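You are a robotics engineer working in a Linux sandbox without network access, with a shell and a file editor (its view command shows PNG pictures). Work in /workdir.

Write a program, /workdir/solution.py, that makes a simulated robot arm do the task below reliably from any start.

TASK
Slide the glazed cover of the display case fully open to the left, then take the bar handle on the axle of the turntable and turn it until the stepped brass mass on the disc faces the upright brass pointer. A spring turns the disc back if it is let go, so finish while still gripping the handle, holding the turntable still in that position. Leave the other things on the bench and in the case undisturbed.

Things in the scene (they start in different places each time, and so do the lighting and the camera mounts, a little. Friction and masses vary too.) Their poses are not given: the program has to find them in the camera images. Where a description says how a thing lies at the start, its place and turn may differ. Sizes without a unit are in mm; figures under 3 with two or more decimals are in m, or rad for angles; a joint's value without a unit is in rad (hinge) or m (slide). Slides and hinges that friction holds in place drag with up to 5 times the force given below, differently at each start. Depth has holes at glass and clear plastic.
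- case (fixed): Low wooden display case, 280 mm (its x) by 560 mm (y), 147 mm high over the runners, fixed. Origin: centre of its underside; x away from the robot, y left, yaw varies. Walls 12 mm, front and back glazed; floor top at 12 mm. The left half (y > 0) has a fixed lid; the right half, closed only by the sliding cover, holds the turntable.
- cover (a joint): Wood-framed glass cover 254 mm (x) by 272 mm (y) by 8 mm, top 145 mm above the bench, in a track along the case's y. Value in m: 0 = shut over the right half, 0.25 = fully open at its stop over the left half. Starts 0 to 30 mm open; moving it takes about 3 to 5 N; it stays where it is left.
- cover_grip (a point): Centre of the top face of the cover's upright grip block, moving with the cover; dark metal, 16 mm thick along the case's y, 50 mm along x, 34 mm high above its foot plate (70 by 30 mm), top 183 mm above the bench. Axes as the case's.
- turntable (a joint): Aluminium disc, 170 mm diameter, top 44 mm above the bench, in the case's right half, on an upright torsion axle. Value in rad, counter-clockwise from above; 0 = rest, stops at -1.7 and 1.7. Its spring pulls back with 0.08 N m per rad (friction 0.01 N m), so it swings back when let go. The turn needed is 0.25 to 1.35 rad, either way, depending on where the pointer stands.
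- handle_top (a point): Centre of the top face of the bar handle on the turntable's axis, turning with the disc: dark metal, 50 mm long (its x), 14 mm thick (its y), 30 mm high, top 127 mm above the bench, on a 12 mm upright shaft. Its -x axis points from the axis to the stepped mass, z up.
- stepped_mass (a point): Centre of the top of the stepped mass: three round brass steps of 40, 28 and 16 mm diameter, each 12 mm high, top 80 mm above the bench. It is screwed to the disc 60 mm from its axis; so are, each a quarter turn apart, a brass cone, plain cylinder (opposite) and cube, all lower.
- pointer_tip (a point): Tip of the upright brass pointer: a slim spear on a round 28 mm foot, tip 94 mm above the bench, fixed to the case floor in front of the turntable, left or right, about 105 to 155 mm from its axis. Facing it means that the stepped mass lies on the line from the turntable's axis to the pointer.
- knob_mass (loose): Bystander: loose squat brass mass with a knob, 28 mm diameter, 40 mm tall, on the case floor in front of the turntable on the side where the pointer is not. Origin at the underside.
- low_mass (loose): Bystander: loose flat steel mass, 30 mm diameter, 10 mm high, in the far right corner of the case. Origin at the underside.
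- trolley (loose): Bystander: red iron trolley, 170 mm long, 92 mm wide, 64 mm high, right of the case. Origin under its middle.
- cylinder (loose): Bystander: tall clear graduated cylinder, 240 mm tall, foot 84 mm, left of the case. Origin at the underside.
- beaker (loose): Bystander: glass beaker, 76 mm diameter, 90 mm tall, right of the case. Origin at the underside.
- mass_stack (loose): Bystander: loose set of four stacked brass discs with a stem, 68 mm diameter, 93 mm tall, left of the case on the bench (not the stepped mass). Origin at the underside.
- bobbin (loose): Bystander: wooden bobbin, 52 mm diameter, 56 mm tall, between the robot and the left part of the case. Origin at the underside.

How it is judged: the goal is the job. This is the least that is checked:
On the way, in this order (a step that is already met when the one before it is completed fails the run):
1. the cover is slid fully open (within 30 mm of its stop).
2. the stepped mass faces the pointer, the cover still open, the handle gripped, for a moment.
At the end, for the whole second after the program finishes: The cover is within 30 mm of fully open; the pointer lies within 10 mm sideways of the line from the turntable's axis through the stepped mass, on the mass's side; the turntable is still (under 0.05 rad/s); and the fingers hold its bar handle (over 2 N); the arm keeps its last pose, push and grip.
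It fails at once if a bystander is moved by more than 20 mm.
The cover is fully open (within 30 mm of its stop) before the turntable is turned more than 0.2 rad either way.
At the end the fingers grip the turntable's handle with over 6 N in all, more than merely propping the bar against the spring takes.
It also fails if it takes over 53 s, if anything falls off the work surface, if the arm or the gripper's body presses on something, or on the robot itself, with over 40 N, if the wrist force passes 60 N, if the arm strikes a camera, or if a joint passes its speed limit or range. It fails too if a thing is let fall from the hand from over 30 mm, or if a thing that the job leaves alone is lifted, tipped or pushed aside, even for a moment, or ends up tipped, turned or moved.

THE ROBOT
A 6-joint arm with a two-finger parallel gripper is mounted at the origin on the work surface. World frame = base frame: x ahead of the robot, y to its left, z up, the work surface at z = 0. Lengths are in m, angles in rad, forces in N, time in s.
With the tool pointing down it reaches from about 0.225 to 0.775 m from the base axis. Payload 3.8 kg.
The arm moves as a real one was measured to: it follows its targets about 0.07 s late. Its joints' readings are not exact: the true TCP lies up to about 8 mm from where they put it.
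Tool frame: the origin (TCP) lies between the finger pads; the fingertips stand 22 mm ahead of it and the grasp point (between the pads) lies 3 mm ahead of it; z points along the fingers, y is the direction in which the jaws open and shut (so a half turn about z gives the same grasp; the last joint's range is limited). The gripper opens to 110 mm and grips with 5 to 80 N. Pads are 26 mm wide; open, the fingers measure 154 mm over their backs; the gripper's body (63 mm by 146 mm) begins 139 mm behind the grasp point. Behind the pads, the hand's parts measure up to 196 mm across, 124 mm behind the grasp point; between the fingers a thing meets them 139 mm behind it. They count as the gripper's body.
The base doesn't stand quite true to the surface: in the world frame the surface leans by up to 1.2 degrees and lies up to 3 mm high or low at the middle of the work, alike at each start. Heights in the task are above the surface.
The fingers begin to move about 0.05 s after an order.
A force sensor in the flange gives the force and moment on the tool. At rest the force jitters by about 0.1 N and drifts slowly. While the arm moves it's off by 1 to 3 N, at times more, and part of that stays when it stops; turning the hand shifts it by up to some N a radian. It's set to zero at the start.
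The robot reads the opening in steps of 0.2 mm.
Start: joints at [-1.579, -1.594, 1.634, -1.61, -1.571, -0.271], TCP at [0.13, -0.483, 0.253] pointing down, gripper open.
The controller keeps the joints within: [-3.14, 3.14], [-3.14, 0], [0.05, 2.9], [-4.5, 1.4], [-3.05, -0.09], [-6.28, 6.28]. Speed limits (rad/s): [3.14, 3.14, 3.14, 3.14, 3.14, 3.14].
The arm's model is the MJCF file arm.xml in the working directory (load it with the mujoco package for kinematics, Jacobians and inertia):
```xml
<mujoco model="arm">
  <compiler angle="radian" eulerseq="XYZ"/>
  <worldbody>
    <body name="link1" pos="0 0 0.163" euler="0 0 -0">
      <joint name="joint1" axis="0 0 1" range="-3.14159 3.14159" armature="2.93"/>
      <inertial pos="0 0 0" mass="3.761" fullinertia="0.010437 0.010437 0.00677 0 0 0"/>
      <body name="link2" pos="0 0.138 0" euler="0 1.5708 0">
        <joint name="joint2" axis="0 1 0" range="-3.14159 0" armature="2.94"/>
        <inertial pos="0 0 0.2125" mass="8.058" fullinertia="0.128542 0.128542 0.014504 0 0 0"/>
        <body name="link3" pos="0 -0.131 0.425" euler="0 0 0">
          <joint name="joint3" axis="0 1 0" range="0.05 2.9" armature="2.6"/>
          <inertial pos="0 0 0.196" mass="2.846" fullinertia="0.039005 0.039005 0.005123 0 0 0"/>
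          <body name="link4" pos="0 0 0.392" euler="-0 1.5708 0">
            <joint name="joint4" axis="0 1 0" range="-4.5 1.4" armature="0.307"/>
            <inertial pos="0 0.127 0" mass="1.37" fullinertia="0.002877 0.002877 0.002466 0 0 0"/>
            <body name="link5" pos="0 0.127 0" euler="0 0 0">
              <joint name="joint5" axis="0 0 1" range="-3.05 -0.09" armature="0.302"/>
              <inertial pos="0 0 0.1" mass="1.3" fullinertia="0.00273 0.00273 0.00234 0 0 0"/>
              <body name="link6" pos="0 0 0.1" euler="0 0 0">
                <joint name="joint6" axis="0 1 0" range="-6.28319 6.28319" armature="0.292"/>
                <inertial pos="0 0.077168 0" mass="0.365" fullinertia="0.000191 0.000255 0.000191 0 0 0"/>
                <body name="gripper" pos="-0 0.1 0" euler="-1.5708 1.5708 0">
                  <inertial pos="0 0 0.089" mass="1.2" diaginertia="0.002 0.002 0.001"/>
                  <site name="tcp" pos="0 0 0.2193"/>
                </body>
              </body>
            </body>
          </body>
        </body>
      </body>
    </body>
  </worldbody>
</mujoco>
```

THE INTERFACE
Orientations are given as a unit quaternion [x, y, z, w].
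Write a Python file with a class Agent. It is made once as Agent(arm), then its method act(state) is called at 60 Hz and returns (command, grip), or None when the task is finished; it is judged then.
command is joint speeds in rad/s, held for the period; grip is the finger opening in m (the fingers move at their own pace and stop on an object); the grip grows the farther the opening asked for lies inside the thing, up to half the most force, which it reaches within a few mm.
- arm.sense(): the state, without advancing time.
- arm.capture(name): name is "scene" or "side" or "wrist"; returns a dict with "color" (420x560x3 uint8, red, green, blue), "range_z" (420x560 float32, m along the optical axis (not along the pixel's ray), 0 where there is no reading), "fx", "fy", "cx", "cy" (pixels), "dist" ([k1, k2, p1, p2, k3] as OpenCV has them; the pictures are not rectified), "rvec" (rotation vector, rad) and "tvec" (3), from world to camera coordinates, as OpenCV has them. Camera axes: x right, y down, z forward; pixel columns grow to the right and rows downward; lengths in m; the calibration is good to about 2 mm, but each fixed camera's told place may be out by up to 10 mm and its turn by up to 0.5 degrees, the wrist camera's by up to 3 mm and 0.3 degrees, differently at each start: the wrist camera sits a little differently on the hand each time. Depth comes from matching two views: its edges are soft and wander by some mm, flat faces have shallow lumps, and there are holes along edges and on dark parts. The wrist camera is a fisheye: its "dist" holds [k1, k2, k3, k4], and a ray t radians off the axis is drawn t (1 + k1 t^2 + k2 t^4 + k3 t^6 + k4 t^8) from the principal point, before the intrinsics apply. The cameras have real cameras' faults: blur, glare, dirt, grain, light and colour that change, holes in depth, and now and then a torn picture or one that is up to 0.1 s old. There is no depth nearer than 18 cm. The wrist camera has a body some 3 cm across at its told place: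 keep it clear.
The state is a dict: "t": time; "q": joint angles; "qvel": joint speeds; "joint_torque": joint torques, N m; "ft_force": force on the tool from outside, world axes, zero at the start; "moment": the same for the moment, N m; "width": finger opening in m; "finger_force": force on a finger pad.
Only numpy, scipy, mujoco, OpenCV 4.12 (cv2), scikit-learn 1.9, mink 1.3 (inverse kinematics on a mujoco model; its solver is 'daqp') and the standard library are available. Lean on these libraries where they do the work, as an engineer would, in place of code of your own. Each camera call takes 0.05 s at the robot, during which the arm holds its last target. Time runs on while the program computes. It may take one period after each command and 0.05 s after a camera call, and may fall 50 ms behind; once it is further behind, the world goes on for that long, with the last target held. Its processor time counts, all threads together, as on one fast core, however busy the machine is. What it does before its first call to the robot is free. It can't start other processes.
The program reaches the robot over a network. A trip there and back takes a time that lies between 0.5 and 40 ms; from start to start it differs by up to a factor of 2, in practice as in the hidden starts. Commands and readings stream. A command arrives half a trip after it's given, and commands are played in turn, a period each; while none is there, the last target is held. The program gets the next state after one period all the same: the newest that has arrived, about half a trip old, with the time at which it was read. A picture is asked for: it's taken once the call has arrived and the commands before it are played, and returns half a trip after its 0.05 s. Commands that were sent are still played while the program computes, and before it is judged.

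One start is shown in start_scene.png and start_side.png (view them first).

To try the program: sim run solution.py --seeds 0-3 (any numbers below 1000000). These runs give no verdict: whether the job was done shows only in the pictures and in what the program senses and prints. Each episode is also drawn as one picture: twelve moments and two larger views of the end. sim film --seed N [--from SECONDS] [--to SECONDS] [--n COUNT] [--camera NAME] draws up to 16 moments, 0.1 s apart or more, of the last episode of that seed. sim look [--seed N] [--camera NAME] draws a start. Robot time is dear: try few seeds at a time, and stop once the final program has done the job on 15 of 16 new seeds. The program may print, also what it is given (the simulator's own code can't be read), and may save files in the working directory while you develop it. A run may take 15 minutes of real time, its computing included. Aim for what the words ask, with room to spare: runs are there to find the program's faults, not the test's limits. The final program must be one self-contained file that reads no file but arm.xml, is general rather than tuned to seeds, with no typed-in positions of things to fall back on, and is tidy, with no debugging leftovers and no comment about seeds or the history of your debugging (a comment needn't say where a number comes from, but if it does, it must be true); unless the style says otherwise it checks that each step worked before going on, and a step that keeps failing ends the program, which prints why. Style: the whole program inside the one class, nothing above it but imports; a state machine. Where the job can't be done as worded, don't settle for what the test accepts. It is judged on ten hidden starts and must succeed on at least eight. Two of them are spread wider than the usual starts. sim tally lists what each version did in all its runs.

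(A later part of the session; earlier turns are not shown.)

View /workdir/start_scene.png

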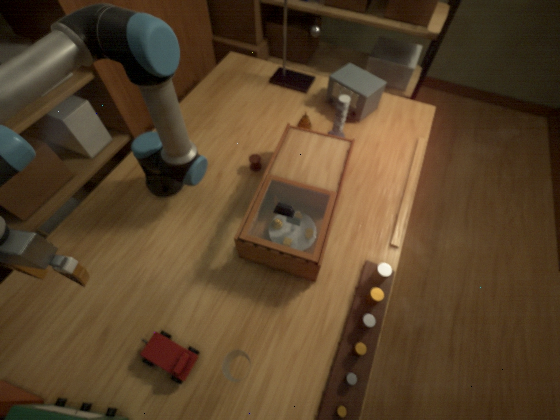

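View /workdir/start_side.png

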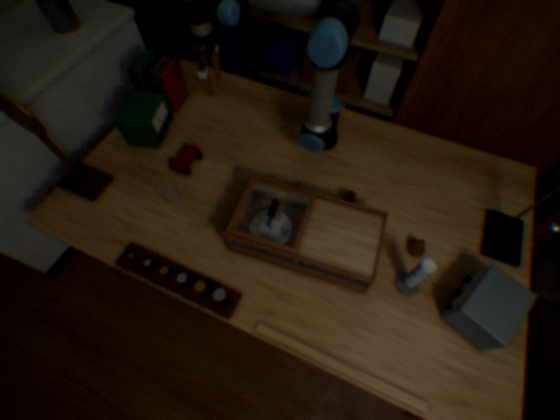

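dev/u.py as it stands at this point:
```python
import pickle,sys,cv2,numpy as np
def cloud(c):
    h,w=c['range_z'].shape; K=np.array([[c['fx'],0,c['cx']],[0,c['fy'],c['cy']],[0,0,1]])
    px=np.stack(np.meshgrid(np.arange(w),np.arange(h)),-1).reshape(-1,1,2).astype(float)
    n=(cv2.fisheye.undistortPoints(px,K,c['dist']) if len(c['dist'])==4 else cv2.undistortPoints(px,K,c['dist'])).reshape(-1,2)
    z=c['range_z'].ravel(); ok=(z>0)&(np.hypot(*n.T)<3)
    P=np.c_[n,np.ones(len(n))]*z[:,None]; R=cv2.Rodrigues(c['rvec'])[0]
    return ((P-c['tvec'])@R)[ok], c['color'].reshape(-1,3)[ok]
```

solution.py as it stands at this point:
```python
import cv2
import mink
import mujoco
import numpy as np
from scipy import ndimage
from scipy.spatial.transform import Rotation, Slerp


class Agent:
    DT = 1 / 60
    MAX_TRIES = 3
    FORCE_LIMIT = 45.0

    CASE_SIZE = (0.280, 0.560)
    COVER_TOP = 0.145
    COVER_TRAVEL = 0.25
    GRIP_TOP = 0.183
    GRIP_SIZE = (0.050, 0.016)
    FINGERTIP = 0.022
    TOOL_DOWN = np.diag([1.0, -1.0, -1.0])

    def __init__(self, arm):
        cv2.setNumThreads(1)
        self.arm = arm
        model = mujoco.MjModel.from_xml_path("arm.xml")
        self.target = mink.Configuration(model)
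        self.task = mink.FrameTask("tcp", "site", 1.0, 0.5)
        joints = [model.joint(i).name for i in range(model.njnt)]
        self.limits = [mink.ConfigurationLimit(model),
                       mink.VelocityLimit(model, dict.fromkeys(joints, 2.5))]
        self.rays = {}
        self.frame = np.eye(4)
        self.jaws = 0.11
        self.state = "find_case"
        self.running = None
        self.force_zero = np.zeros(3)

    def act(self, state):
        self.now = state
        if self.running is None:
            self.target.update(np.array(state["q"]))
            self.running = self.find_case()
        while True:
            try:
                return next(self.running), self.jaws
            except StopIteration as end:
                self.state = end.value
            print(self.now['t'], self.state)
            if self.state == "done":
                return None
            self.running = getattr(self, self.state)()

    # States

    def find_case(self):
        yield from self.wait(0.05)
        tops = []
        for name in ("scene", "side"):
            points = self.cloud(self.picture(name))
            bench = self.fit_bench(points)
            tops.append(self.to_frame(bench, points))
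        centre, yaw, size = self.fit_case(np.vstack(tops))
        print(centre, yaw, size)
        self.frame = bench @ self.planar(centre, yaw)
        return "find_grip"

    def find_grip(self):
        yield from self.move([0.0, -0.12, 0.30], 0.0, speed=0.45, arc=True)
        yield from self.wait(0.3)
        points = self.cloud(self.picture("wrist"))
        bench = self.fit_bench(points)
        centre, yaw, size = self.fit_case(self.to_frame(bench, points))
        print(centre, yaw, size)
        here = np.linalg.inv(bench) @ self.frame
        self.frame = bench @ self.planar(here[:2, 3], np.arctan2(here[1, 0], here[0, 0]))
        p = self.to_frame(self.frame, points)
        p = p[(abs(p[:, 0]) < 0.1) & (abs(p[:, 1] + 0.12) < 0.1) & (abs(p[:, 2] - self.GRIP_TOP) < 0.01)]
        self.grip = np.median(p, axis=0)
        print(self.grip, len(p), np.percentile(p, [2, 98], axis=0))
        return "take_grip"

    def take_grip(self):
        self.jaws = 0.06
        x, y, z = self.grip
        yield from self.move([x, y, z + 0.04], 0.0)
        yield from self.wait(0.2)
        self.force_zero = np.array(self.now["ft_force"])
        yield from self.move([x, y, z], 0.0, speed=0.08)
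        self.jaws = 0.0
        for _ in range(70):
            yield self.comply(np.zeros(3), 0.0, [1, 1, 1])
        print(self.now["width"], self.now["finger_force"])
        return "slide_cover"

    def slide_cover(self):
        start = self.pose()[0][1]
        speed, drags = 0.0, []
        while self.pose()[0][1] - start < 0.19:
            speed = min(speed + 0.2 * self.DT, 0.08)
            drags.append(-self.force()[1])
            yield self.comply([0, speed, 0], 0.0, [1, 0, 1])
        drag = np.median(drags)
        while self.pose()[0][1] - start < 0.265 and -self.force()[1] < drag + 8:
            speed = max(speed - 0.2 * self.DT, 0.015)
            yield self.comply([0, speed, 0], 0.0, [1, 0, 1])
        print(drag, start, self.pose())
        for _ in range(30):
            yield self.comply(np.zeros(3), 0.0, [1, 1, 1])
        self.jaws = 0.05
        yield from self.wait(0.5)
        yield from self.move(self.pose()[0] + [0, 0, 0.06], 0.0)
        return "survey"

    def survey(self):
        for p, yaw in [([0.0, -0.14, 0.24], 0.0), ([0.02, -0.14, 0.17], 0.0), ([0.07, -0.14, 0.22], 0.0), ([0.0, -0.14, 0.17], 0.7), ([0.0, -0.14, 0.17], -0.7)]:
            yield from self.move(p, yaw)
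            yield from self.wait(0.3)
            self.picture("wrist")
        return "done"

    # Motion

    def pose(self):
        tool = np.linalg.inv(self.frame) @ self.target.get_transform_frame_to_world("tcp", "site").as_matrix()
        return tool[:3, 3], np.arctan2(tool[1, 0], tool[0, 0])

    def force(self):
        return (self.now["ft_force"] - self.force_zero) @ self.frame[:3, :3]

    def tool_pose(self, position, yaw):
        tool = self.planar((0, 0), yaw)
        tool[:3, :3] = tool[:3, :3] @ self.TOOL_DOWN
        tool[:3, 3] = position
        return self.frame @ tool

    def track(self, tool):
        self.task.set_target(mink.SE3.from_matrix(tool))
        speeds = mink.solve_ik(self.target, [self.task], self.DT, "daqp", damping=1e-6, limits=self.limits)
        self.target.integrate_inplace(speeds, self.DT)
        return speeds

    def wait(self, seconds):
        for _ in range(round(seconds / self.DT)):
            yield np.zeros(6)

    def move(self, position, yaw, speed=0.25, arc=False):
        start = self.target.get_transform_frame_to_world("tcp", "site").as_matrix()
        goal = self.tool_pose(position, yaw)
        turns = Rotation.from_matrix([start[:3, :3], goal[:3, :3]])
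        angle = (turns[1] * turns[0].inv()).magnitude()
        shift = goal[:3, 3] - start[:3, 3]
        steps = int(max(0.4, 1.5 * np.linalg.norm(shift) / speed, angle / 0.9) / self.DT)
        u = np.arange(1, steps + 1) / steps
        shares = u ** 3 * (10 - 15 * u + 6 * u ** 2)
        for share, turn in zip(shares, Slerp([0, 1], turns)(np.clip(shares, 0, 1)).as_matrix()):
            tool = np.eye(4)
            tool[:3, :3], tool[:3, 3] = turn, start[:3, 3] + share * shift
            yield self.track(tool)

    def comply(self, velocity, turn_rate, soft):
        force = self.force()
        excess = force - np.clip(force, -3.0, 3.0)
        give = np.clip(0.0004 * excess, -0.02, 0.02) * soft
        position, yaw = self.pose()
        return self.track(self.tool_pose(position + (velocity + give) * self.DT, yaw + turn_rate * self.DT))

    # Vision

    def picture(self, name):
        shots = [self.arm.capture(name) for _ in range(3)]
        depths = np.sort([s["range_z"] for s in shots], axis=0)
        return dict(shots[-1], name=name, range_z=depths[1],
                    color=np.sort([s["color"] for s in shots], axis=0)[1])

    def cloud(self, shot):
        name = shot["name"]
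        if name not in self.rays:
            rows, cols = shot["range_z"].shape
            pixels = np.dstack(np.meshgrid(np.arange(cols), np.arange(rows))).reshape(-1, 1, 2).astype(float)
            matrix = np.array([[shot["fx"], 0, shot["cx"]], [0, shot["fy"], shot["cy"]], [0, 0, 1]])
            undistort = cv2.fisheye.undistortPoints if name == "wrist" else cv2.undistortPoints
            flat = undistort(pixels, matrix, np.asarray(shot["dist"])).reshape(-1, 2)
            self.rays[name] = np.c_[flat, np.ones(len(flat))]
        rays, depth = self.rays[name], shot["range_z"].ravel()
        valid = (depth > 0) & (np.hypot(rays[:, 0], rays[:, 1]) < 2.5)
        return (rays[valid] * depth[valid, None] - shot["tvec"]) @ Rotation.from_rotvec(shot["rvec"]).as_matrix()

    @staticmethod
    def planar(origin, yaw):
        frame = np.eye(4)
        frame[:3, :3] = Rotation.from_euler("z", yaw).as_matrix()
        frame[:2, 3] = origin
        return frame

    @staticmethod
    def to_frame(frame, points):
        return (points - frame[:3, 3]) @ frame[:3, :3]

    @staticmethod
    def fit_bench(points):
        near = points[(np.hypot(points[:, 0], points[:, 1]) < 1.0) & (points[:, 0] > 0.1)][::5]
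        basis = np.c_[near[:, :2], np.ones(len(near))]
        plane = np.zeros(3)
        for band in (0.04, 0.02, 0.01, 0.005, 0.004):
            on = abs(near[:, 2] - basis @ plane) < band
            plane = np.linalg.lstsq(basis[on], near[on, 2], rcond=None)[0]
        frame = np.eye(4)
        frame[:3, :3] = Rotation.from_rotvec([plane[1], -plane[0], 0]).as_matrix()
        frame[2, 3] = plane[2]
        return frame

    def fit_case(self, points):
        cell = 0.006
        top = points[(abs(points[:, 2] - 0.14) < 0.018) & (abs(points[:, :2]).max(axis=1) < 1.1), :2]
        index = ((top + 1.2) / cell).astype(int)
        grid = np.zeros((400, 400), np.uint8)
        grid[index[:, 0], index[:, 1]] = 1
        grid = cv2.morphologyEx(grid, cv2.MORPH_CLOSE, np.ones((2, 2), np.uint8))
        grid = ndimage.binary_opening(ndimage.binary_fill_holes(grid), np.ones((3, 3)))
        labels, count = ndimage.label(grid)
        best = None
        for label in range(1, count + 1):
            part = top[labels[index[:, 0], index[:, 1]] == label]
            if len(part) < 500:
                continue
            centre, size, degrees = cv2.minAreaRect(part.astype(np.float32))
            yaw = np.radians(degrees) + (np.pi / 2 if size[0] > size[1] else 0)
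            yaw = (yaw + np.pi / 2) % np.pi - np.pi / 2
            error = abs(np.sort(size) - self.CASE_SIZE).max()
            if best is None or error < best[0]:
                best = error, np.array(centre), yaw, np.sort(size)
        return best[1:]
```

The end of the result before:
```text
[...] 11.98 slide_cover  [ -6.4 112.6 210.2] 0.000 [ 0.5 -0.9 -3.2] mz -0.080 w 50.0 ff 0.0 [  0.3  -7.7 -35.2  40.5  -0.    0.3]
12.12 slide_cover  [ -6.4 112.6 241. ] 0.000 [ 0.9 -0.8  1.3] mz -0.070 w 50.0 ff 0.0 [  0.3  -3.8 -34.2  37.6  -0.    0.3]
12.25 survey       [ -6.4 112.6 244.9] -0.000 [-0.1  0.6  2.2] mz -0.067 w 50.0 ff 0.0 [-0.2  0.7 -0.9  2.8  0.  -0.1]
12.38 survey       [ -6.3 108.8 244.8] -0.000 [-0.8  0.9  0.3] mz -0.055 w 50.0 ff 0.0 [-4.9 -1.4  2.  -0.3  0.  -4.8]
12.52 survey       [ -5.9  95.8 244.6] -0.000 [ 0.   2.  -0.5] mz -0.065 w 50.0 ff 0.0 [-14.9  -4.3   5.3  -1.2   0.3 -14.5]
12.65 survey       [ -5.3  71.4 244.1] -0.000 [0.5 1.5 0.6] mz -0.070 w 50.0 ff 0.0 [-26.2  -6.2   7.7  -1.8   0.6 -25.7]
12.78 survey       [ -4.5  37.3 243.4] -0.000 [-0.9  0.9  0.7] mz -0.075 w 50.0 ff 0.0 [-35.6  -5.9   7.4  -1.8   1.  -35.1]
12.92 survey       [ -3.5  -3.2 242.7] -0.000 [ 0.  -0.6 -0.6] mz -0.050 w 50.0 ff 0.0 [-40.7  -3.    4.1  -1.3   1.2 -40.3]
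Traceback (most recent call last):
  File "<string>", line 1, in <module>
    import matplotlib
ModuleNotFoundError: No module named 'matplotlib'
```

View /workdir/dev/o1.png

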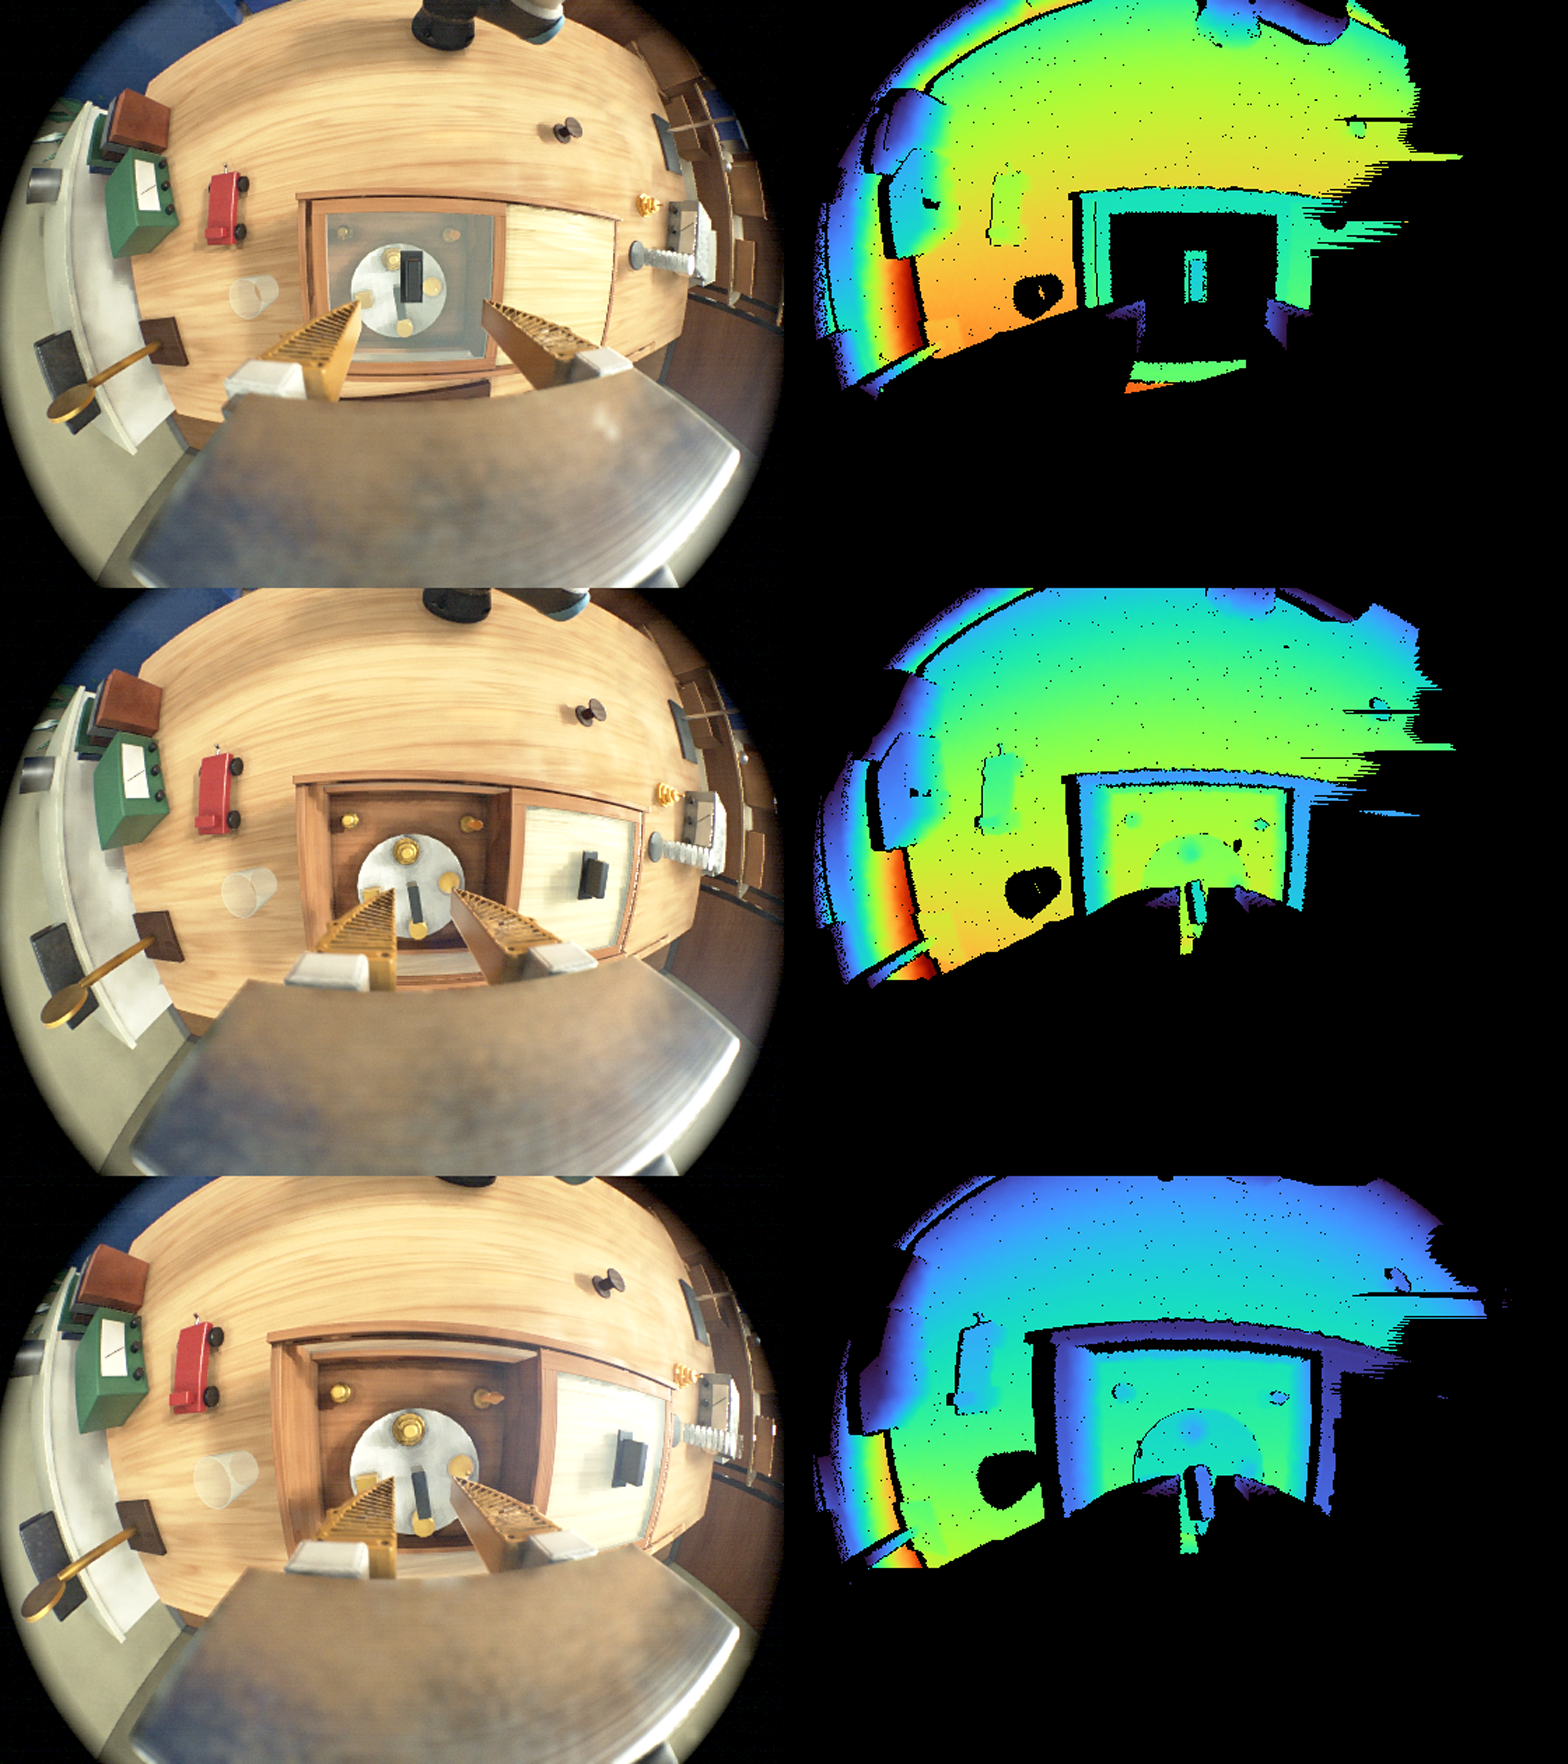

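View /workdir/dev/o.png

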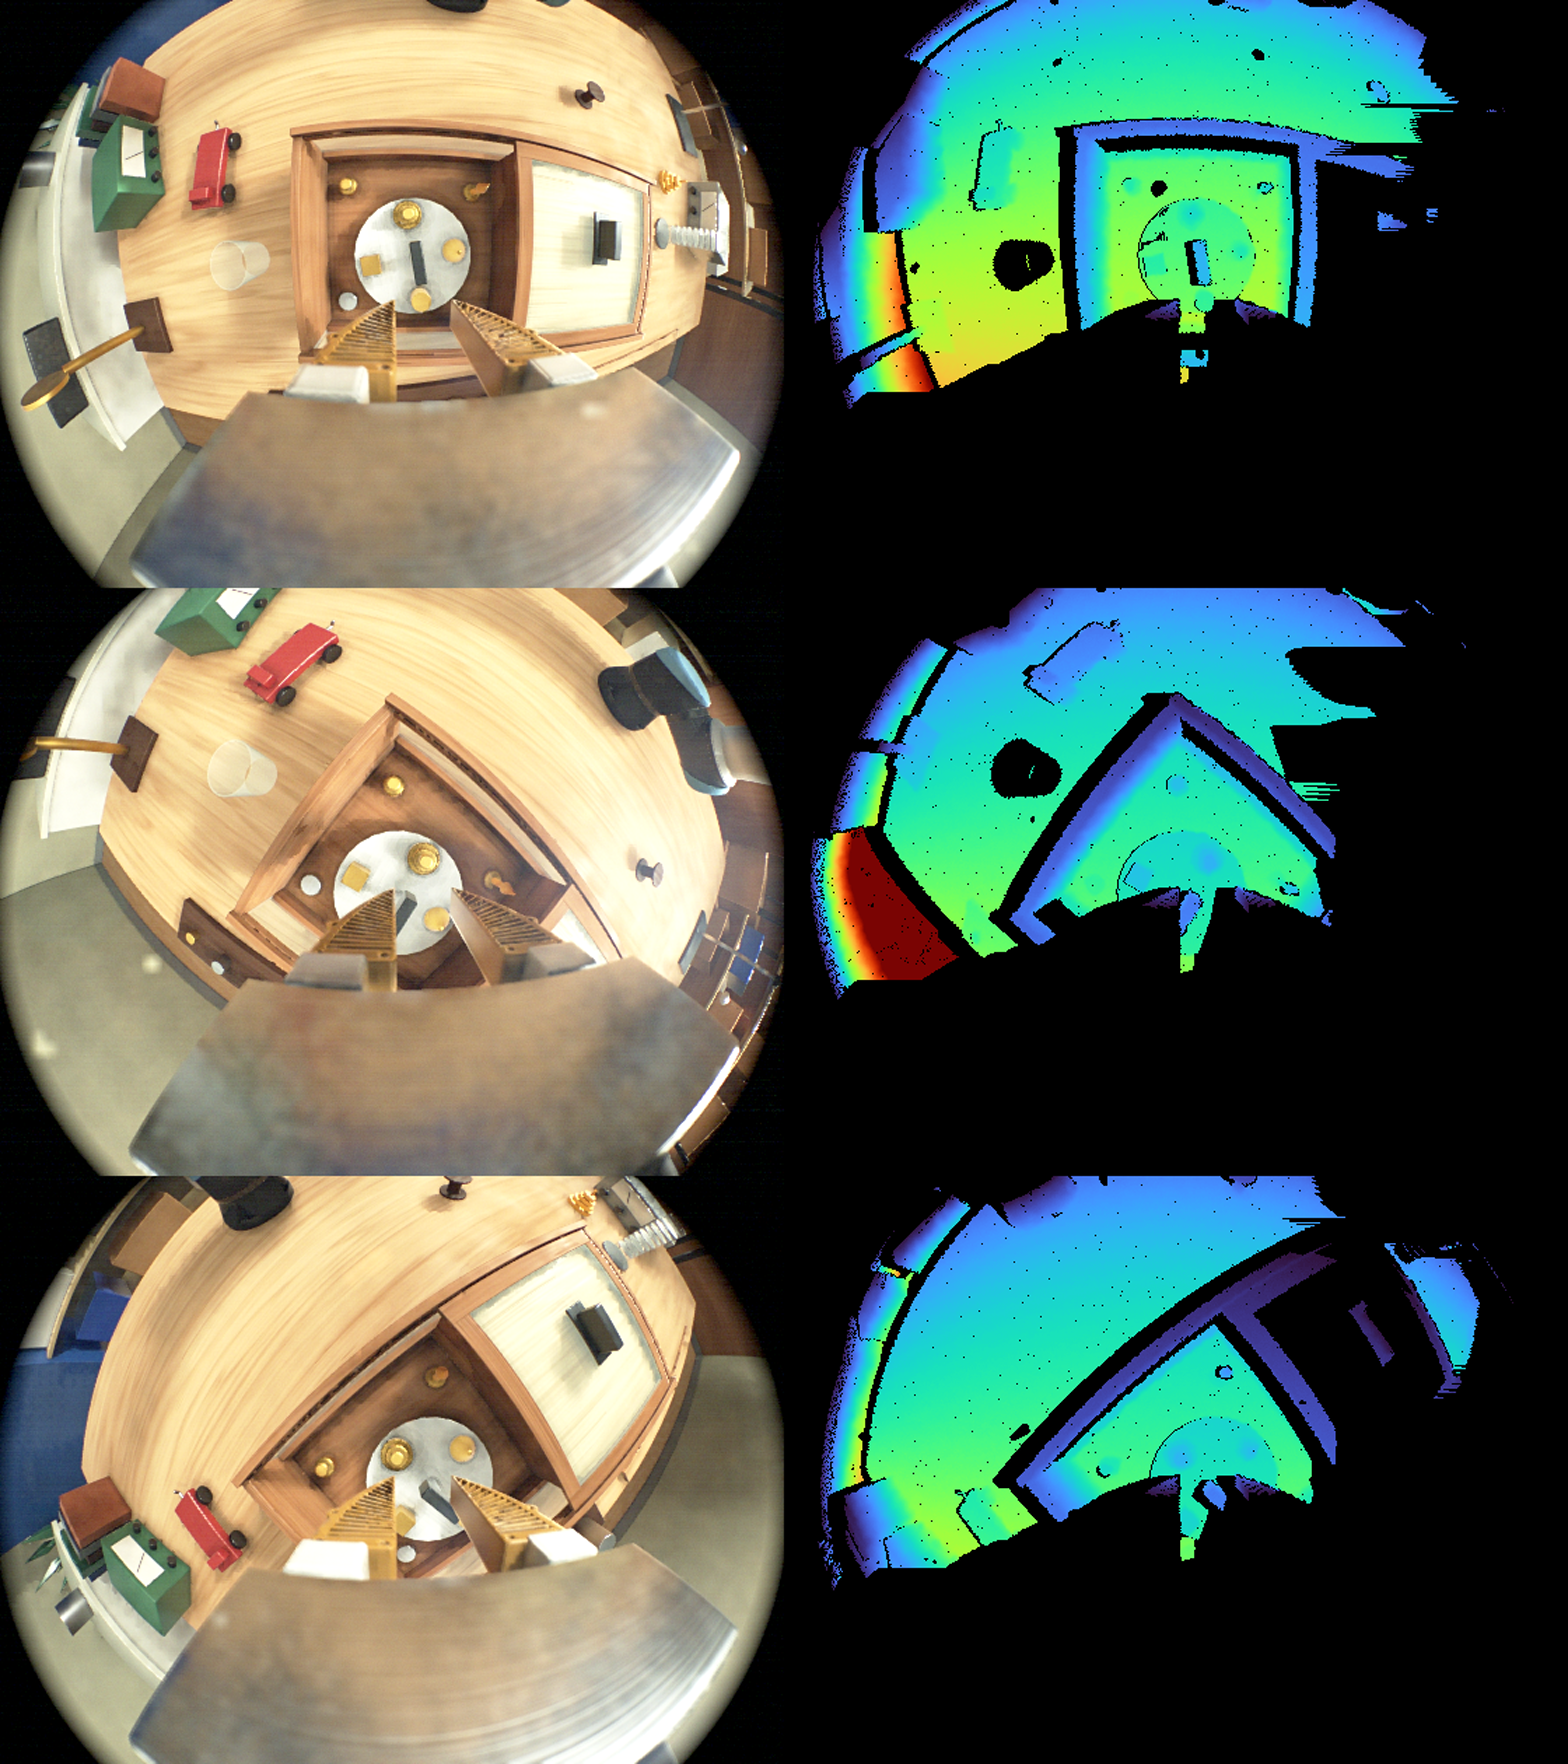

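```bash
cd /workdir; cat >> dev/u.py <<'E'
sys.path.insert(0,'/workdir')
def med(L,i):
    S=[L[i+k][1] for k in range(3)]
    return dict(S[-1],name=L[i][0],range_z=np.sort([s['range_z'] for s in S],0)[1],color=np.sort([s['color'] for s in S],0)[1])
def proj(c,P):
    K=np.array([[c['fx'],0,c['cx']],[0,c['fy'],c['cy']],[0,0,1]])
    return cv2.fisheye.projectPoints(P.reshape(-1,1,3),c['rvec'],c['tvec'],K,c['dist'])[0].reshape(-1,2)
def ortho(c,F,z,res=.0005):
    X,Y=np.meshgrid(np.arange(.14,-.14,-res),np.arange(0,-.28,-res),indexing='ij')
    P=np.stack([X,Y,X*0+z],-1).reshape(-1,3)@F[:3,:3].T+F[:3,3]
    m=proj(c,P).reshape(*X.shape,2).astype(np.float32)
    return cv2.remap(c['color'][...,::-1],m,None,cv2.INTER_CUBIC)
def hmap(c,F,res=.0005):
    P,C=cloud(c); P=(P-F[:3,3])@F[:3,:3]; P=P[np.argsort(P[:,2])]; P=P[(P[:,2]<.135)&(abs(P[:,0])<.14)&(abs(P[:,1]+.14)<.14)]
    im=np.zeros((560,560,3),np.uint8)
    col=cv2.applyColorMap(np.uint8(np.clip(P[:,2]/.135,0,1)*255),cv2.COLORMAP_TURBO)[:,0]
    for p,k in zip(P,col): cv2.circle(im,(int(-p[1]/res),int((.14-p[0])/res)),2,k.tolist(),-1)
    return im
E
cat > dev/o.py <<'E'
from u import *
L=pickle.load(open(sys.argv[1],'rb')); cols=[]
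for i in map(int,sys.argv[2:]):
    c=med(L,i); F=L[i][2]['frame']; cols.append(np.vstack([ortho(c,F,.044),hmap(c,F)]))
cv2.imwrite('dev/o.png',np.hstack(cols))
E
python dev/o.py dev/data/p1.pkl 12 15 21
```

View /workdir/dev/o.png

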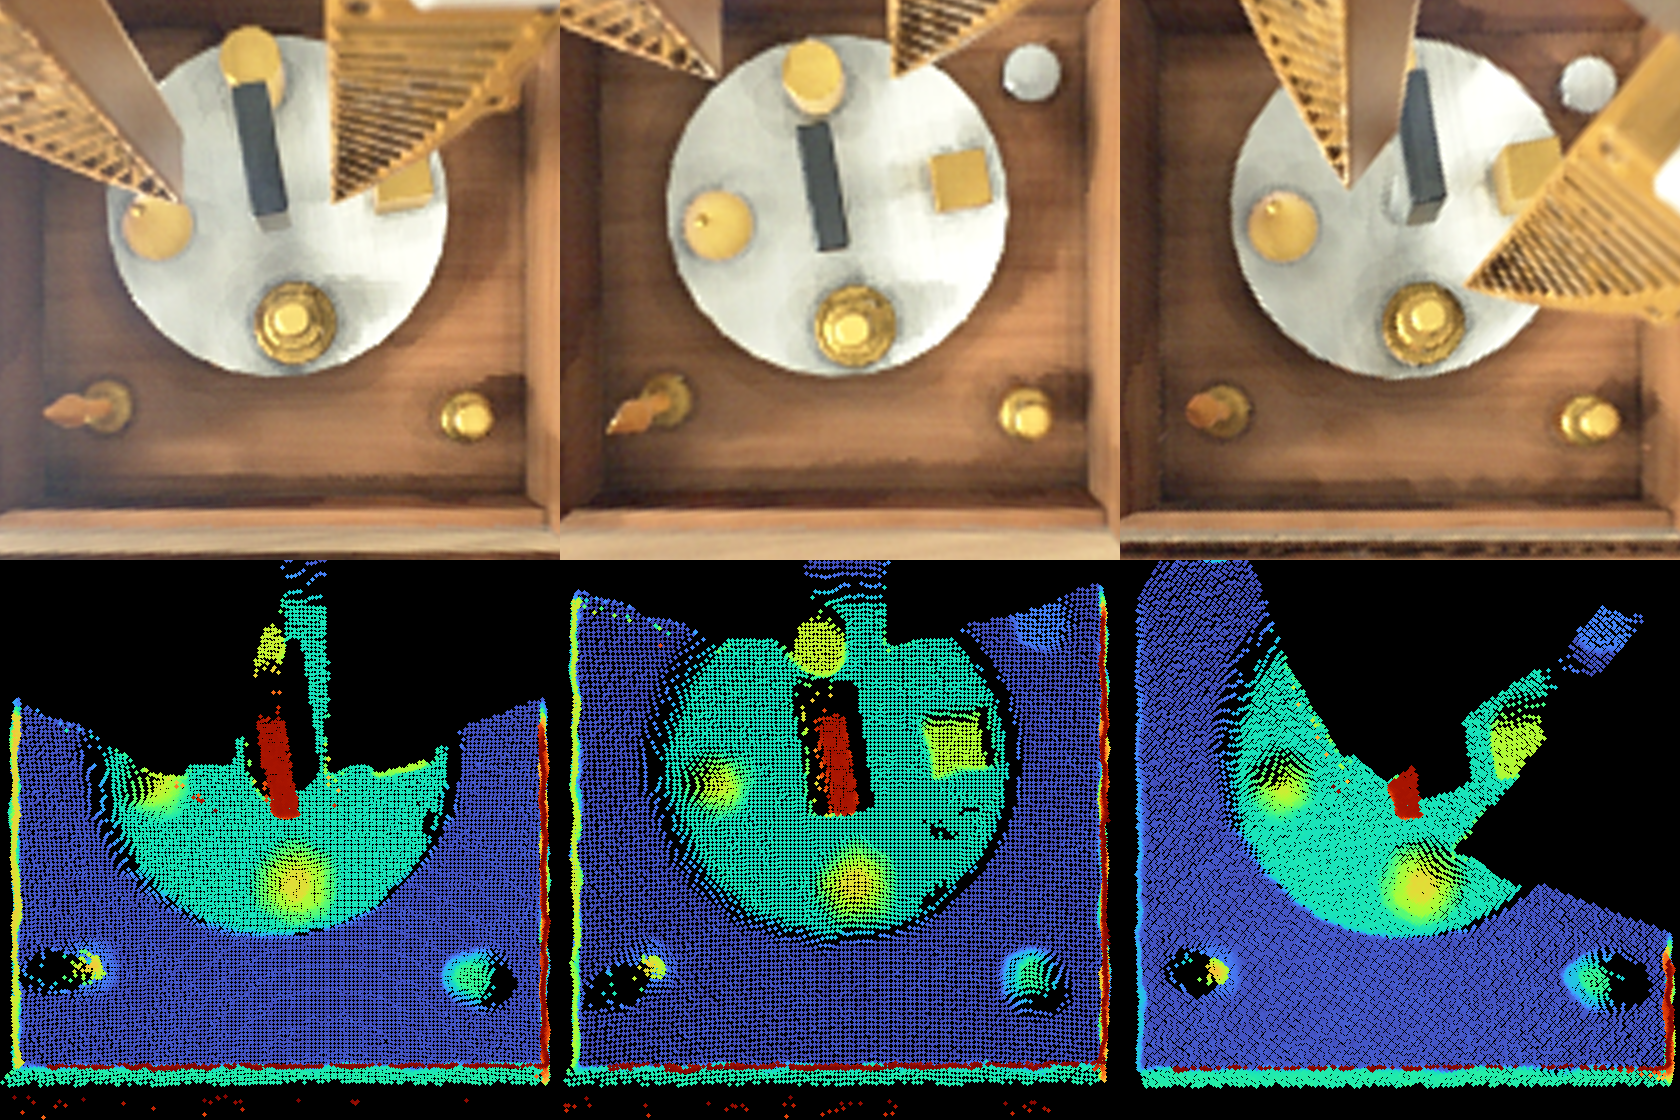

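```bash
cd /workdir; cat > solution.py <<'E'
import cv2
import mink
import mujoco
import numpy as np
from scipy import ndimage
from scipy.optimize import least_squares
from scipy.spatial.transform import Rotation, Slerp
from sklearn.cluster import DBSCAN


class Agent:
    """Slides the display case open, then turns the turntable's stepped mass to the pointer.

    A state machine: each state is a generator that yields joint speeds and returns the name
    of the next state. Positions are in the case's frame (self.frame), found by the cameras.
    A hand pose is a position and a yaw, the tool pointing straight at the bench; at yaw 0 the
    jaws shut along the case's y and the wrist camera is on the robot's side of the hand.
    """

    DT = 1 / 60
    MAX_TRIES = 4           # failures of one step that end the program
    TIME_LIMIT = 51.0
    FORCE_LIMIT = 52.0      # wrist force that ends the program
    BUMP_FORCE = 12.0       # wrist force that counts as a collision on the way down to a grasp
    STOP_FORCE = 8.0        # rise over the cover's drag that marks its stop
    HOLD_FORCE = 15.0       # least pad force of a good grasp
    AIM_TOLERANCE = 0.002   # pointer's distance from the line through the axis and the mass
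    JAWS_CLEAR = 0.055      # opening for reaching round the grip block or the handle

    CASE_SIZE = (0.280, 0.560)
    CASE_TOP = 0.140
    COVER_TRAVEL = 0.25
    GRIP_TOP = 0.183
    GRIP_SIZE = (0.050, 0.016)
    DISC_TOP = 0.044
    DISC_RADIUS = 0.085
    HANDLE_TOP = 0.127
    HANDLE_THICKNESS = 0.014
    MASS_RADIUS = 0.060     # from the turntable's axis
    KNOB_TOP = 0.052
    POINTER_TOP = 0.094

    # Each new try at a look is made from another of these offsets.
    VIEW_SHIFTS = np.array([[0, 0, 0], [-0.02, 0.04, -0.01], [-0.02, -0.03, -0.01], [0.01, 0.02, 0.03]])

    def __init__(self, arm):
        cv2.setNumThreads(1)
        self.arm = arm
        model = mujoco.MjModel.from_xml_path("arm.xml")
        joints = [model.joint(i).name for i in range(model.njnt)]
        self.target = mink.Configuration(model)
        self.task = mink.FrameTask("tcp", "site", position_cost=1.0, orientation_cost=0.5)
        self.limits = [mink.ConfigurationLimit(model), mink.VelocityLimit(model, dict.fromkeys(joints, 2.4))]
        self.states = {step.__name__: step for step in (
            self.find_case, self.find_grip, self.take_grip, self.slide_cover, self.survey,
            self.take_handle, self.turn, self.check_aim)}
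        self.failures = dict.fromkeys(self.states, 0)
        self.state = "find_case"
        self.running = None
        self.now = None
        self.jaws = 0.11
        self.force_zero = np.zeros(3)
        self.rays = {}
        self.frame = np.eye(4)
        self.grip = self.axis = self.mass = self.pointer = None
        self.slid = 0.0
        self.turn_left = 0.0
        self.corrections = 0

    def act(self, state):
        self.now = state
        if self.running is None:
            self.target.update(np.array(state["q"]))
            self.running = self.states[self.state]()
        if state["t"] > self.TIME_LIMIT:
            self.state = self.give_up("out of time")
        elif np.linalg.norm(state["ft_force"]) > self.FORCE_LIMIT:
            self.state = self.give_up("the wrist force is too high")
        while self.state in self.states:
            try:
                return next(self.running), self.jaws
            except StopIteration as end:
                self.state = end.value
                if self.state in self.states:
                    self.running = self.states[self.state]()
        return None

    def give_up(self, reason):
        print(f"Giving up in {self.state}: {reason}.")
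        return "failed"

    def retry(self, reason, state):
        """Count a failure of the current step and name the state to go on from."""
        self.failures[self.state] += 1
        if self.failures[self.state] >= self.MAX_TRIES:
            return self.give_up(reason)
        print(f"{self.state}: {reason}; trying again.")
        return state

    # ---- States ----

    def find_case(self):
        """Place the case roughly with the fixed cameras."""
        yield from self.wait(0.1)
        fits = []
        for name in ("scene", "side"):
            points = self.cloud(self.picture(name))
            bench = self.fit_bench(points)
            fit = None if bench is None else self.fit_case(self.to_frame(bench, points))
            if fit is not None:
                fits.append(fit)
        if not fits:
            return self.retry("the case is not seen", "find_case")
        self.frame = self.planar(*np.mean(fits, axis=0))
        return "find_grip"

    def find_grip(self):
        """Look down on the cover with the wrist camera and find its grip block."""
        self.jaws = 0.11
        over = -self.CASE_SIZE[1] / 4 + self.slid
        points = yield from self.look_from([0.0, over + 0.02, 0.28])
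        self.grip = self.fit_grip(points)
        if self.grip is None:
            return self.retry("the cover's grip is not seen", "find_grip")
        return "take_grip"

    def take_grip(self):
        held = yield from self.grasp(self.grip - [0, 0, 0.002], 0.0, self.GRIP_SIZE[1])
        if not held:
            yield from self.let_go()
            return self.retry("the fingers missed the cover's grip", "find_grip")
        return "slide_cover"

    def slide_cover(self):
        """Slide briskly while the stop is surely far off, then creep until it is felt."""
        start = self.pose()[0][1] - self.slid
        speed, drags, at_stop = 0.0, [], False
        while not at_stop and self.slid < self.COVER_TRAVEL + 0.02 and self.holds(self.GRIP_SIZE[1]):
            wanted = 0.07 if self.slid < self.COVER_TRAVEL - 0.075 else 0.015
            speed += np.clip(wanted - speed, -0.2 * self.DT, 0.2 * self.DT)
            yield self.comply(slide=speed)
            self.slid = self.pose()[0][1] - start
            drags.append(-self.force()[1])
            usual = np.median(drags) if len(drags) > 60 else 30.0
            at_stop = np.mean(drags[-3:]) > usual + self.STOP_FORCE
        yield from self.relax(0.4)
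        yield from self.let_go()
        if not at_stop:
            return self.retry("the cover's stop was not felt", "find_grip")
        return "survey"

    def survey(self):
        """Look into the case: check that it is open and find the axis, the mass and the pointer."""
        points = yield from self.look_from([0.08, -self.CASE_SIZE[1] / 4 + 0.02, 0.225])
        opening = self.measure_opening(points)
        if opening is None:
            return self.retry("the cover's edge is not seen", "survey")
        if opening < self.COVER_TRAVEL - 0.02:
            self.slid = opening
            return self.retry(f"the cover is only {opening * 1000:.0f} mm open", "find_grip")
        self.axis = self.fit_disc(points)
        if self.axis is None:
            return self.retry("the turntable is not seen", "survey")
        self.mass, self.pointer = self.fit_mass(points, self.axis), self.fit_pointer(points, self.axis)
        if self.mass is None or self.pointer is None:
            return self.retry("the stepped mass or the pointer is not seen", "survey")
        self.turn_left = self.angle_between(self.mass - self.axis, self.pointer - self.axis)
        if abs(self.turn_left) > 1.6:
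            return self.retry("the pointer seems to be out of the turntable's reach", "survey")
        return "take_handle"

    def take_handle(self):
        yaw = self.angle_between([1, 0], self.axis - self.mass)
        held = yield from self.grasp(np.append(self.axis, self.HANDLE_TOP - 0.003), yaw, self.HANDLE_THICKNESS)
        if not held:
            yield from self.let_go()
            return self.retry("the fingers missed the handle", "survey")
        self.corrections = 0
        return "turn"

    def turn(self):
        """Turn the hand about the axle, giving way to side forces."""
        shares = self.ease(0.5 + abs(self.turn_left) / 0.4)
        for step in np.diff(shares, prepend=0.0):
            yield self.comply(turn=self.turn_left * step)
        yield from self.relax(0.5)
        if not self.holds(self.HANDLE_THICKNESS):
            yield from self.let_go()
            return self.retry("the handle slipped", "survey")
        return "check_aim"

    def check_aim(self):
        """With the handle held, measure how the mass lies to the pointer; correct it or finish."""
        yield from self.wait(0.4)
        points = self.to_frame(self.frame, self.cloud(self.picture("wrist")))
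        axis = self.fit_disc(points)
        mass = None if axis is None else self.fit_mass(points, axis)
        if mass is None:
            return self.retry("the stepped mass is not seen from the handle", "check_aim")
        pointer = self.fit_pointer(points, axis)
        if pointer is None or np.linalg.norm(pointer - axis - (self.pointer - self.axis)) > 0.01:
            pointer = axis + self.pointer - self.axis
        self.turn_left = self.angle_between(mass - axis, pointer - axis)
        miss = abs(self.turn_left) * np.linalg.norm(pointer - axis)
        print("DBG", self.axis, self.mass, self.pointer, axis, mass, pointer, self.turn_left, self.pose(), self.force())
        if miss > self.AIM_TOLERANCE * (1 + self.corrections / 2):
            self.corrections += 1
            if self.corrections > self.MAX_TRIES or abs(self.turn_left) > 0.3:
                return self.give_up(f"the mass still misses the pointer by {miss * 1000:.0f} mm")
            return "turn"
        yield from self.wait(0.5)
        if not self.holds(self.HANDLE_THICKNESS):
            yield from self.let_go()
            return self.retry("the handle slipped", "survey")
        print(f"Done: the mass faces the pointer to {miss * 1000:.1f} mm, "
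              f"the handle held with {self.now['finger_force']:.0f} N.")
        return "done"

    # ---- Actions shared by the states ----

    def look_from(self, position):
        """Take a wrist picture, level the case's frame on the bench in it, and return its points."""
        yield from self.move(position + self.VIEW_SHIFTS[self.failures[self.state]], 0.0)
        yield from self.wait(0.4)
        points = self.cloud(self.picture("wrist"))
        bench = self.fit_bench(points)
        if bench is not None:
            case = np.linalg.inv(bench) @ self.frame
            self.frame = bench @ self.planar(case[0, 3], case[1, 3], np.arctan2(case[1, 0], case[0, 0]))
        return self.to_frame(self.frame, points)

    def grasp(self, position, yaw, thickness):
        """Come down on an upright bar and shut the jaws on it; return whether it is held."""
        self.jaws = self.JAWS_CLEAR
        yield from self.move(position + [0, 0, 0.06], yaw)
        yield from self.wait(0.3)
        self.force_zero = np.array(self.now["ft_force"])
        for command in self.move(position, yaw, speed=0.05):
            yield command
            if np.linalg.norm(self.force()) > self.BUMP_FORCE:
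                return False
        yield from self.wait(0.2)
        while self.jaws > 0:
            self.jaws = max(0.0, self.jaws - 0.05 * self.DT)
            yield self.comply()
        yield from self.relax(0.4)
        return self.holds(thickness)

    def holds(self, thickness):
        return self.now["finger_force"] > self.HOLD_FORCE and abs(self.now["width"] - thickness) < 0.005

    def let_go(self):
        """Open the jaws and rise until the fingertips clear the cover's grip."""
        self.jaws = self.JAWS_CLEAR
        yield from self.wait(0.4)
        (x, y, _), yaw = self.pose()
        yield from self.move([x, y, self.GRIP_TOP + 0.05], yaw)

    # ---- Motion ----

    def tool(self):
        return self.target.get_transform_frame_to_world("tcp", "site").as_matrix()

    def pose(self):
        """The hand's commanded position and yaw."""
        tool = np.linalg.inv(self.frame) @ self.tool()
        return tool[:3, 3], np.arctan2(tool[1, 0], tool[0, 0])

    def tool_at(self, position, yaw):
        tool = self.planar(0, 0, yaw) @ np.diag([1.0, -1.0, -1.0, 1.0])
        tool[:3, 3] = position
        return self.frame @ tool

    def force(self):
        return (self.now["ft_force"] - self.force_zero) @ self.frame[:3, :3]

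    def track(self, tool):
        """The joint speeds that take the commanded tool pose to the given one in a period."""
        self.task.set_target(mink.SE3.from_matrix(tool))
        speeds = mink.solve_ik(self.target, [self.task], self.DT, "daqp", damping=1e-6, limits=self.limits)
        self.target.integrate_inplace(speeds, self.DT)
        return speeds

    def ease(self, seconds):
        """A minimum-jerk ramp from 0 to 1, one value a period."""
        u = np.linspace(0, 1, round(seconds / self.DT) + 1)[1:]
        return np.clip(u ** 3 * (10 - 15 * u + 6 * u ** 2), 0, 1)

    def move(self, position, yaw, speed=0.2):
        start, goal = self.tool(), self.tool_at(position, yaw)
        ends = Rotation.from_matrix([start[:3, :3], goal[:3, :3]])
        shift = goal[:3, 3] - start[:3, 3]
        shares = self.ease(0.4 + max(np.linalg.norm(shift) / speed, (ends[1] * ends[0].inv()).magnitude() / 0.7))
        for share, rotation in zip(shares, Slerp([0, 1], ends)(shares).as_matrix()):
            tool = np.eye(4)
            tool[:3, :3], tool[:3, 3] = rotation, start[:3, 3] + share * shift
            yield self.track(tool)

    def comply(self, slide=0.0, turn=0.0):
        """One period of giving way to forces beyond the sensor's error, while sliding
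        along the case's y (m/s) or turning (rad in this period)."""
        force = self.force()
        velocity = np.clip(0.0006 * (force - np.clip(force, -3.0, 3.0)), -0.015, 0.015)
        if slide:
            velocity[1] = slide
        position, yaw = self.pose()
        return self.track(self.tool_at(position + velocity * self.DT, yaw + turn))

    def relax(self, seconds):
        for _ in range(round(seconds / self.DT)):
            yield self.comply()

    def wait(self, seconds):
        for _ in range(round(seconds / self.DT)):
            yield np.zeros(6)

    # ---- Geometry ----

    @staticmethod
    def planar(x, y, yaw):
        frame = np.eye(4)
        frame[:3, :3] = Rotation.from_euler("z", yaw).as_matrix()
        frame[:2, 3] = x, y
        return frame

    @staticmethod
    def to_frame(frame, points):
        return (points - frame[:3, 3]) @ frame[:3, :3]

    @staticmethod
    def angle_between(a, b):
        return np.arctan2(a[0] * b[1] - a[1] * b[0], a[0] * b[0] + a[1] * b[1])

    @staticmethod
    def within(points, x=(-np.inf, np.inf), y=(-np.inf, np.inf), z=(-np.inf, np.inf)):
        low, high = np.transpose([x, y, z])
        return points[((points > low) & (points < high)).all(axis=1)]

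    @staticmethod
    def clusters(points, gap, least):
        """The groups that the points form when seen from above, largest first."""
        if len(points) < least:
            return []
        labels = DBSCAN(eps=gap, min_samples=least).fit_predict(points[:, :2])
        return sorted((points[labels == k] for k in range(labels.max() + 1)), key=len, reverse=True)

    # ---- Vision ----

    def picture(self, name):
        """The median depth of three shots, which rejects a torn one."""
        shots = [self.arm.capture(name) for _ in range(3)]
        return dict(shots[-1], name=name, range_z=np.sort([s["range_z"] for s in shots], axis=0)[1])

    def cloud(self, shot):
        """A picture's depth readings as points in the world."""
        name = shot["name"]
        if name not in self.rays:
            rows, cols = shot["range_z"].shape
            pixels = np.dstack(np.meshgrid(np.arange(cols), np.arange(rows))).reshape(-1, 1, 2).astype(float)
            matrix = np.array([[shot["fx"], 0, shot["cx"]], [0, shot["fy"], shot["cy"]], [0, 0, 1]])
            undistort = cv2.fisheye.undistortPoints if name == "wrist" else cv2.undistortPoints
            flat = undistort(pixels, matrix, np.asarray(shot["dist"])).reshape(-1, 2)
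            self.rays[name] = np.c_[flat, np.ones(len(flat))]
        rays, depth = self.rays[name], shot["range_z"].ravel()
        valid = (depth > 0) & (np.hypot(rays[:, 0], rays[:, 1]) < 2.0)
        return (rays[valid] * depth[valid, None] - shot["tvec"]) @ Rotation.from_rotvec(shot["rvec"]).as_matrix()

    def fit_bench(self, points):
        """A frame on the work surface, under the robot's base, or None."""
        near = self.within(points[::5], x=(0.1, 0.9), y=(-0.7, 0.7))
        basis = np.c_[near[:, :2], np.ones(len(near))]
        plane = np.zeros(3)
        for band in (0.04, 0.02, 0.01, 0.005, 0.004):
            on = abs(near[:, 2] - basis @ plane) < band
            if on.sum() < 500:
                return None
            plane = np.linalg.lstsq(basis[on], near[on, 2], rcond=None)[0]
        frame = np.eye(4)
        frame[:3, :3] = Rotation.from_rotvec([plane[1], -plane[0], 0]).as_matrix()
        frame[2, 3] = plane[2]
        return frame

    def fit_case(self, points):
        """The x, y and yaw of the patch that has the height and size of the case's top, or None."""
        cell, reach = 0.008, 1.2
        top = self.within(points, (-reach, reach), (-reach, reach), (self.CASE_TOP - 0.018, self.CASE_TOP + 0.018))
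        index = tuple(((top[:, :2] + reach) / cell).astype(int).T)
        grid = np.zeros([int(2 * reach / cell) + 1] * 2, bool)
        grid[index] = True
        grid = ndimage.binary_fill_holes(ndimage.binary_closing(grid, np.ones((2, 2))))
        labels, count = ndimage.label(ndimage.binary_opening(grid, np.ones((3, 3))))
        for label in range(1, count + 1):
            patch = top[labels[index] == label, :2]
            if len(patch) < 500:
                continue
            (x, y), size, degrees = cv2.minAreaRect(patch.astype(np.float32))
            if abs(np.sort(size) - self.CASE_SIZE).max() < 0.04:
                yaw = np.radians(degrees) + (np.pi / 2 if size[0] > size[1] else 0)
                return x, y, (yaw + np.pi / 2) % np.pi - np.pi / 2
        return None

    def fit_grip(self, points):
        """The centre of the grip block's top, or None."""
        high = self.within(points, (-0.11, 0.11), (-0.22, 0.2), (self.GRIP_TOP - 0.012, self.GRIP_TOP + 0.012))
        for block in self.clusters(high, 0.008, 5):
            low, top = np.percentile(block[:, :2], [2, 98], axis=0)
            if len(block) > 30 and (abs(top - low - self.GRIP_SIZE) < (0.018, 0.01)).all():
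                return np.append((low + top) / 2, np.median(block[:, 2]))
        return None

    def measure_opening(self, points):
        """The width of the gap between the case's right wall and the cover, or None."""
        rim = self.within(points, (-0.09, -0.03), (-0.33, 0.08), (self.CASE_TOP - 0.012, self.CASE_TOP + 0.015))
        strips = self.clusters(rim[::2], 0.006, 6)
        if len(strips) < 2:
            return None
        return np.diff(np.sort(np.vstack(strips)[:, 1])).max()

    def fit_disc(self, points):
        """The turntable's axis, from a circle fitted to the rim of its disc, or None."""
        level = self.within(points, (-0.13, 0.13), (-0.27, 0.0), (self.DISC_TOP - 0.008, self.DISC_TOP + 0.008))
        patches = self.clusters(level, 0.004, 8)
        if not patches or len(patches[0]) < 500:
            return None
        disc = patches[0][:, :2]
        # The rim facing the robot is never hidden by the hand, so its foremost point gives a first guess.
        axis = np.array([disc[:, 0].min() + self.DISC_RADIUS, np.median(disc[:, 1])])
        for _ in range(3):
            offset = disc - axis
            sector = ((np.arctan2(offset[:, 1], offset[:, 0]) + np.pi) / 0.09).astype(int)
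            radius = np.hypot(*offset.T)
            rim = disc[np.ravel(ndimage.maximum_position(radius, sector, np.unique(sector)))]
            fit = least_squares(lambda c: np.hypot(*(rim - c).T) - self.DISC_RADIUS, axis,
                                loss="cauchy", f_scale=0.002)
            axis = fit.x
        return axis if (abs(fit.fun) < 0.003).sum() >= 20 else None

    def fit_mass(self, points, axis):
        """The centre of the stepped mass, the tallest of the things on the disc, or None."""
        raised = self.within(points, z=(self.DISC_TOP + 0.012, self.POINTER_TOP - 0.006))
        raised = raised[abs(np.hypot(*(raised[:, :2] - axis).T) - self.MASS_RADIUS) < 0.022]
        things = [thing for thing in self.clusters(raised, 0.004, 6) if len(thing) > 60]
        if not things:
            return None
        mass = max(things, key=lambda thing: np.percentile(thing[:, 2], 90))
        centre = np.average(mass[:, :2], axis=0, weights=mass[:, 2] - (self.DISC_TOP + 0.012))
        return centre if abs(np.linalg.norm(centre - axis) - self.MASS_RADIUS) < 0.007 else None

    def fit_pointer(self, points, axis):
        """The place of the pointer: slim, free-standing and taller than the knob mass; or None."""
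        radius = np.hypot(*(points[:, :2] - axis).T)
        ring = points[(radius > self.DISC_RADIUS + 0.005) & (radius < 0.19) & (points[:, 0] < axis[0] + 0.02)]
        tall = self.within(ring, z=(self.KNOB_TOP + 0.008, self.POINTER_TOP + 0.008))
        walls = self.within(ring, z=(self.POINTER_TOP + 0.015, self.CASE_TOP + 0.015))
        for spear in self.clusters(tall, 0.004, 4):
            centre = np.median(spear[:, :2], axis=0)
            slim = np.ptp(spear[:, :2], axis=0).max() < 0.03
            if slim and len(spear) >= 6 and (np.hypot(*(walls[:, :2] - centre).T) < 0.01).sum() < 3:
                return centre
        return None
E
cat > dev/t1.py <<'E'
from u import *
from solution import Agent
import time
np.set_printoptions(precision=1,suppress=True)
a=Agent(None); L=pickle.load(open('dev/data/p1.pkl','rb'))
f=lambda v: None if v is None else np.array(v)*1000
for i in (0,3):
    P=a.cloud(med(L,i)); print(a.fit_case(a.to_frame(a.fit_bench(P),P)))
for i in range(6,24,3):
    P=a.to_frame(L[9][2]['frame'],a.cloud(med(L,i))); t=time.time(); ax=a.fit_disc(P)
    print(i,f(a.fit_grip(P)),f(a.measure_opening(P)),f(ax),end=' ')
    if ax is not None: print(f(a.fit_mass(P,ax)),f(a.fit_pointer(P,ax)),end=' ')
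    print(time.time()-t)
E
python dev/t1.py
```

```text
(0.5892370939254761, -0.042898476123809814, np.float64(-0.12211525704394788))
(0.5894297361373901, -0.0436953604221344, np.float64(-0.11813449700455259))
6 [  -5.3 -124.6  183. ] 102.09467472556663 None 0.013645648956298828
9 None 243.93716061210222 [  39.1 -138.8] [ -22.  -148.3] [-63.6 -47.1] 0.02481532096862793
12 None 244.71750723512562 [  37.6 -138. ] [ -22.5 -148.6] [-63.4 -48.2] 0.035076141357421875
15 None 244.2623691803126 [  37.1 -138.5] [ -21.8 -148. ] [-62.6 -47.8] 0.033330678939819336
18 None 244.8654921514029 [  37.5 -136.2] [ -22.4 -146.5] [-64.5 -44.5] 0.03085780143737793
21 None 244.28596751164287 [  36.6 -140.6] [ -24.  -150.1] [-65.9 -49.4] 0.029361963272094727
```

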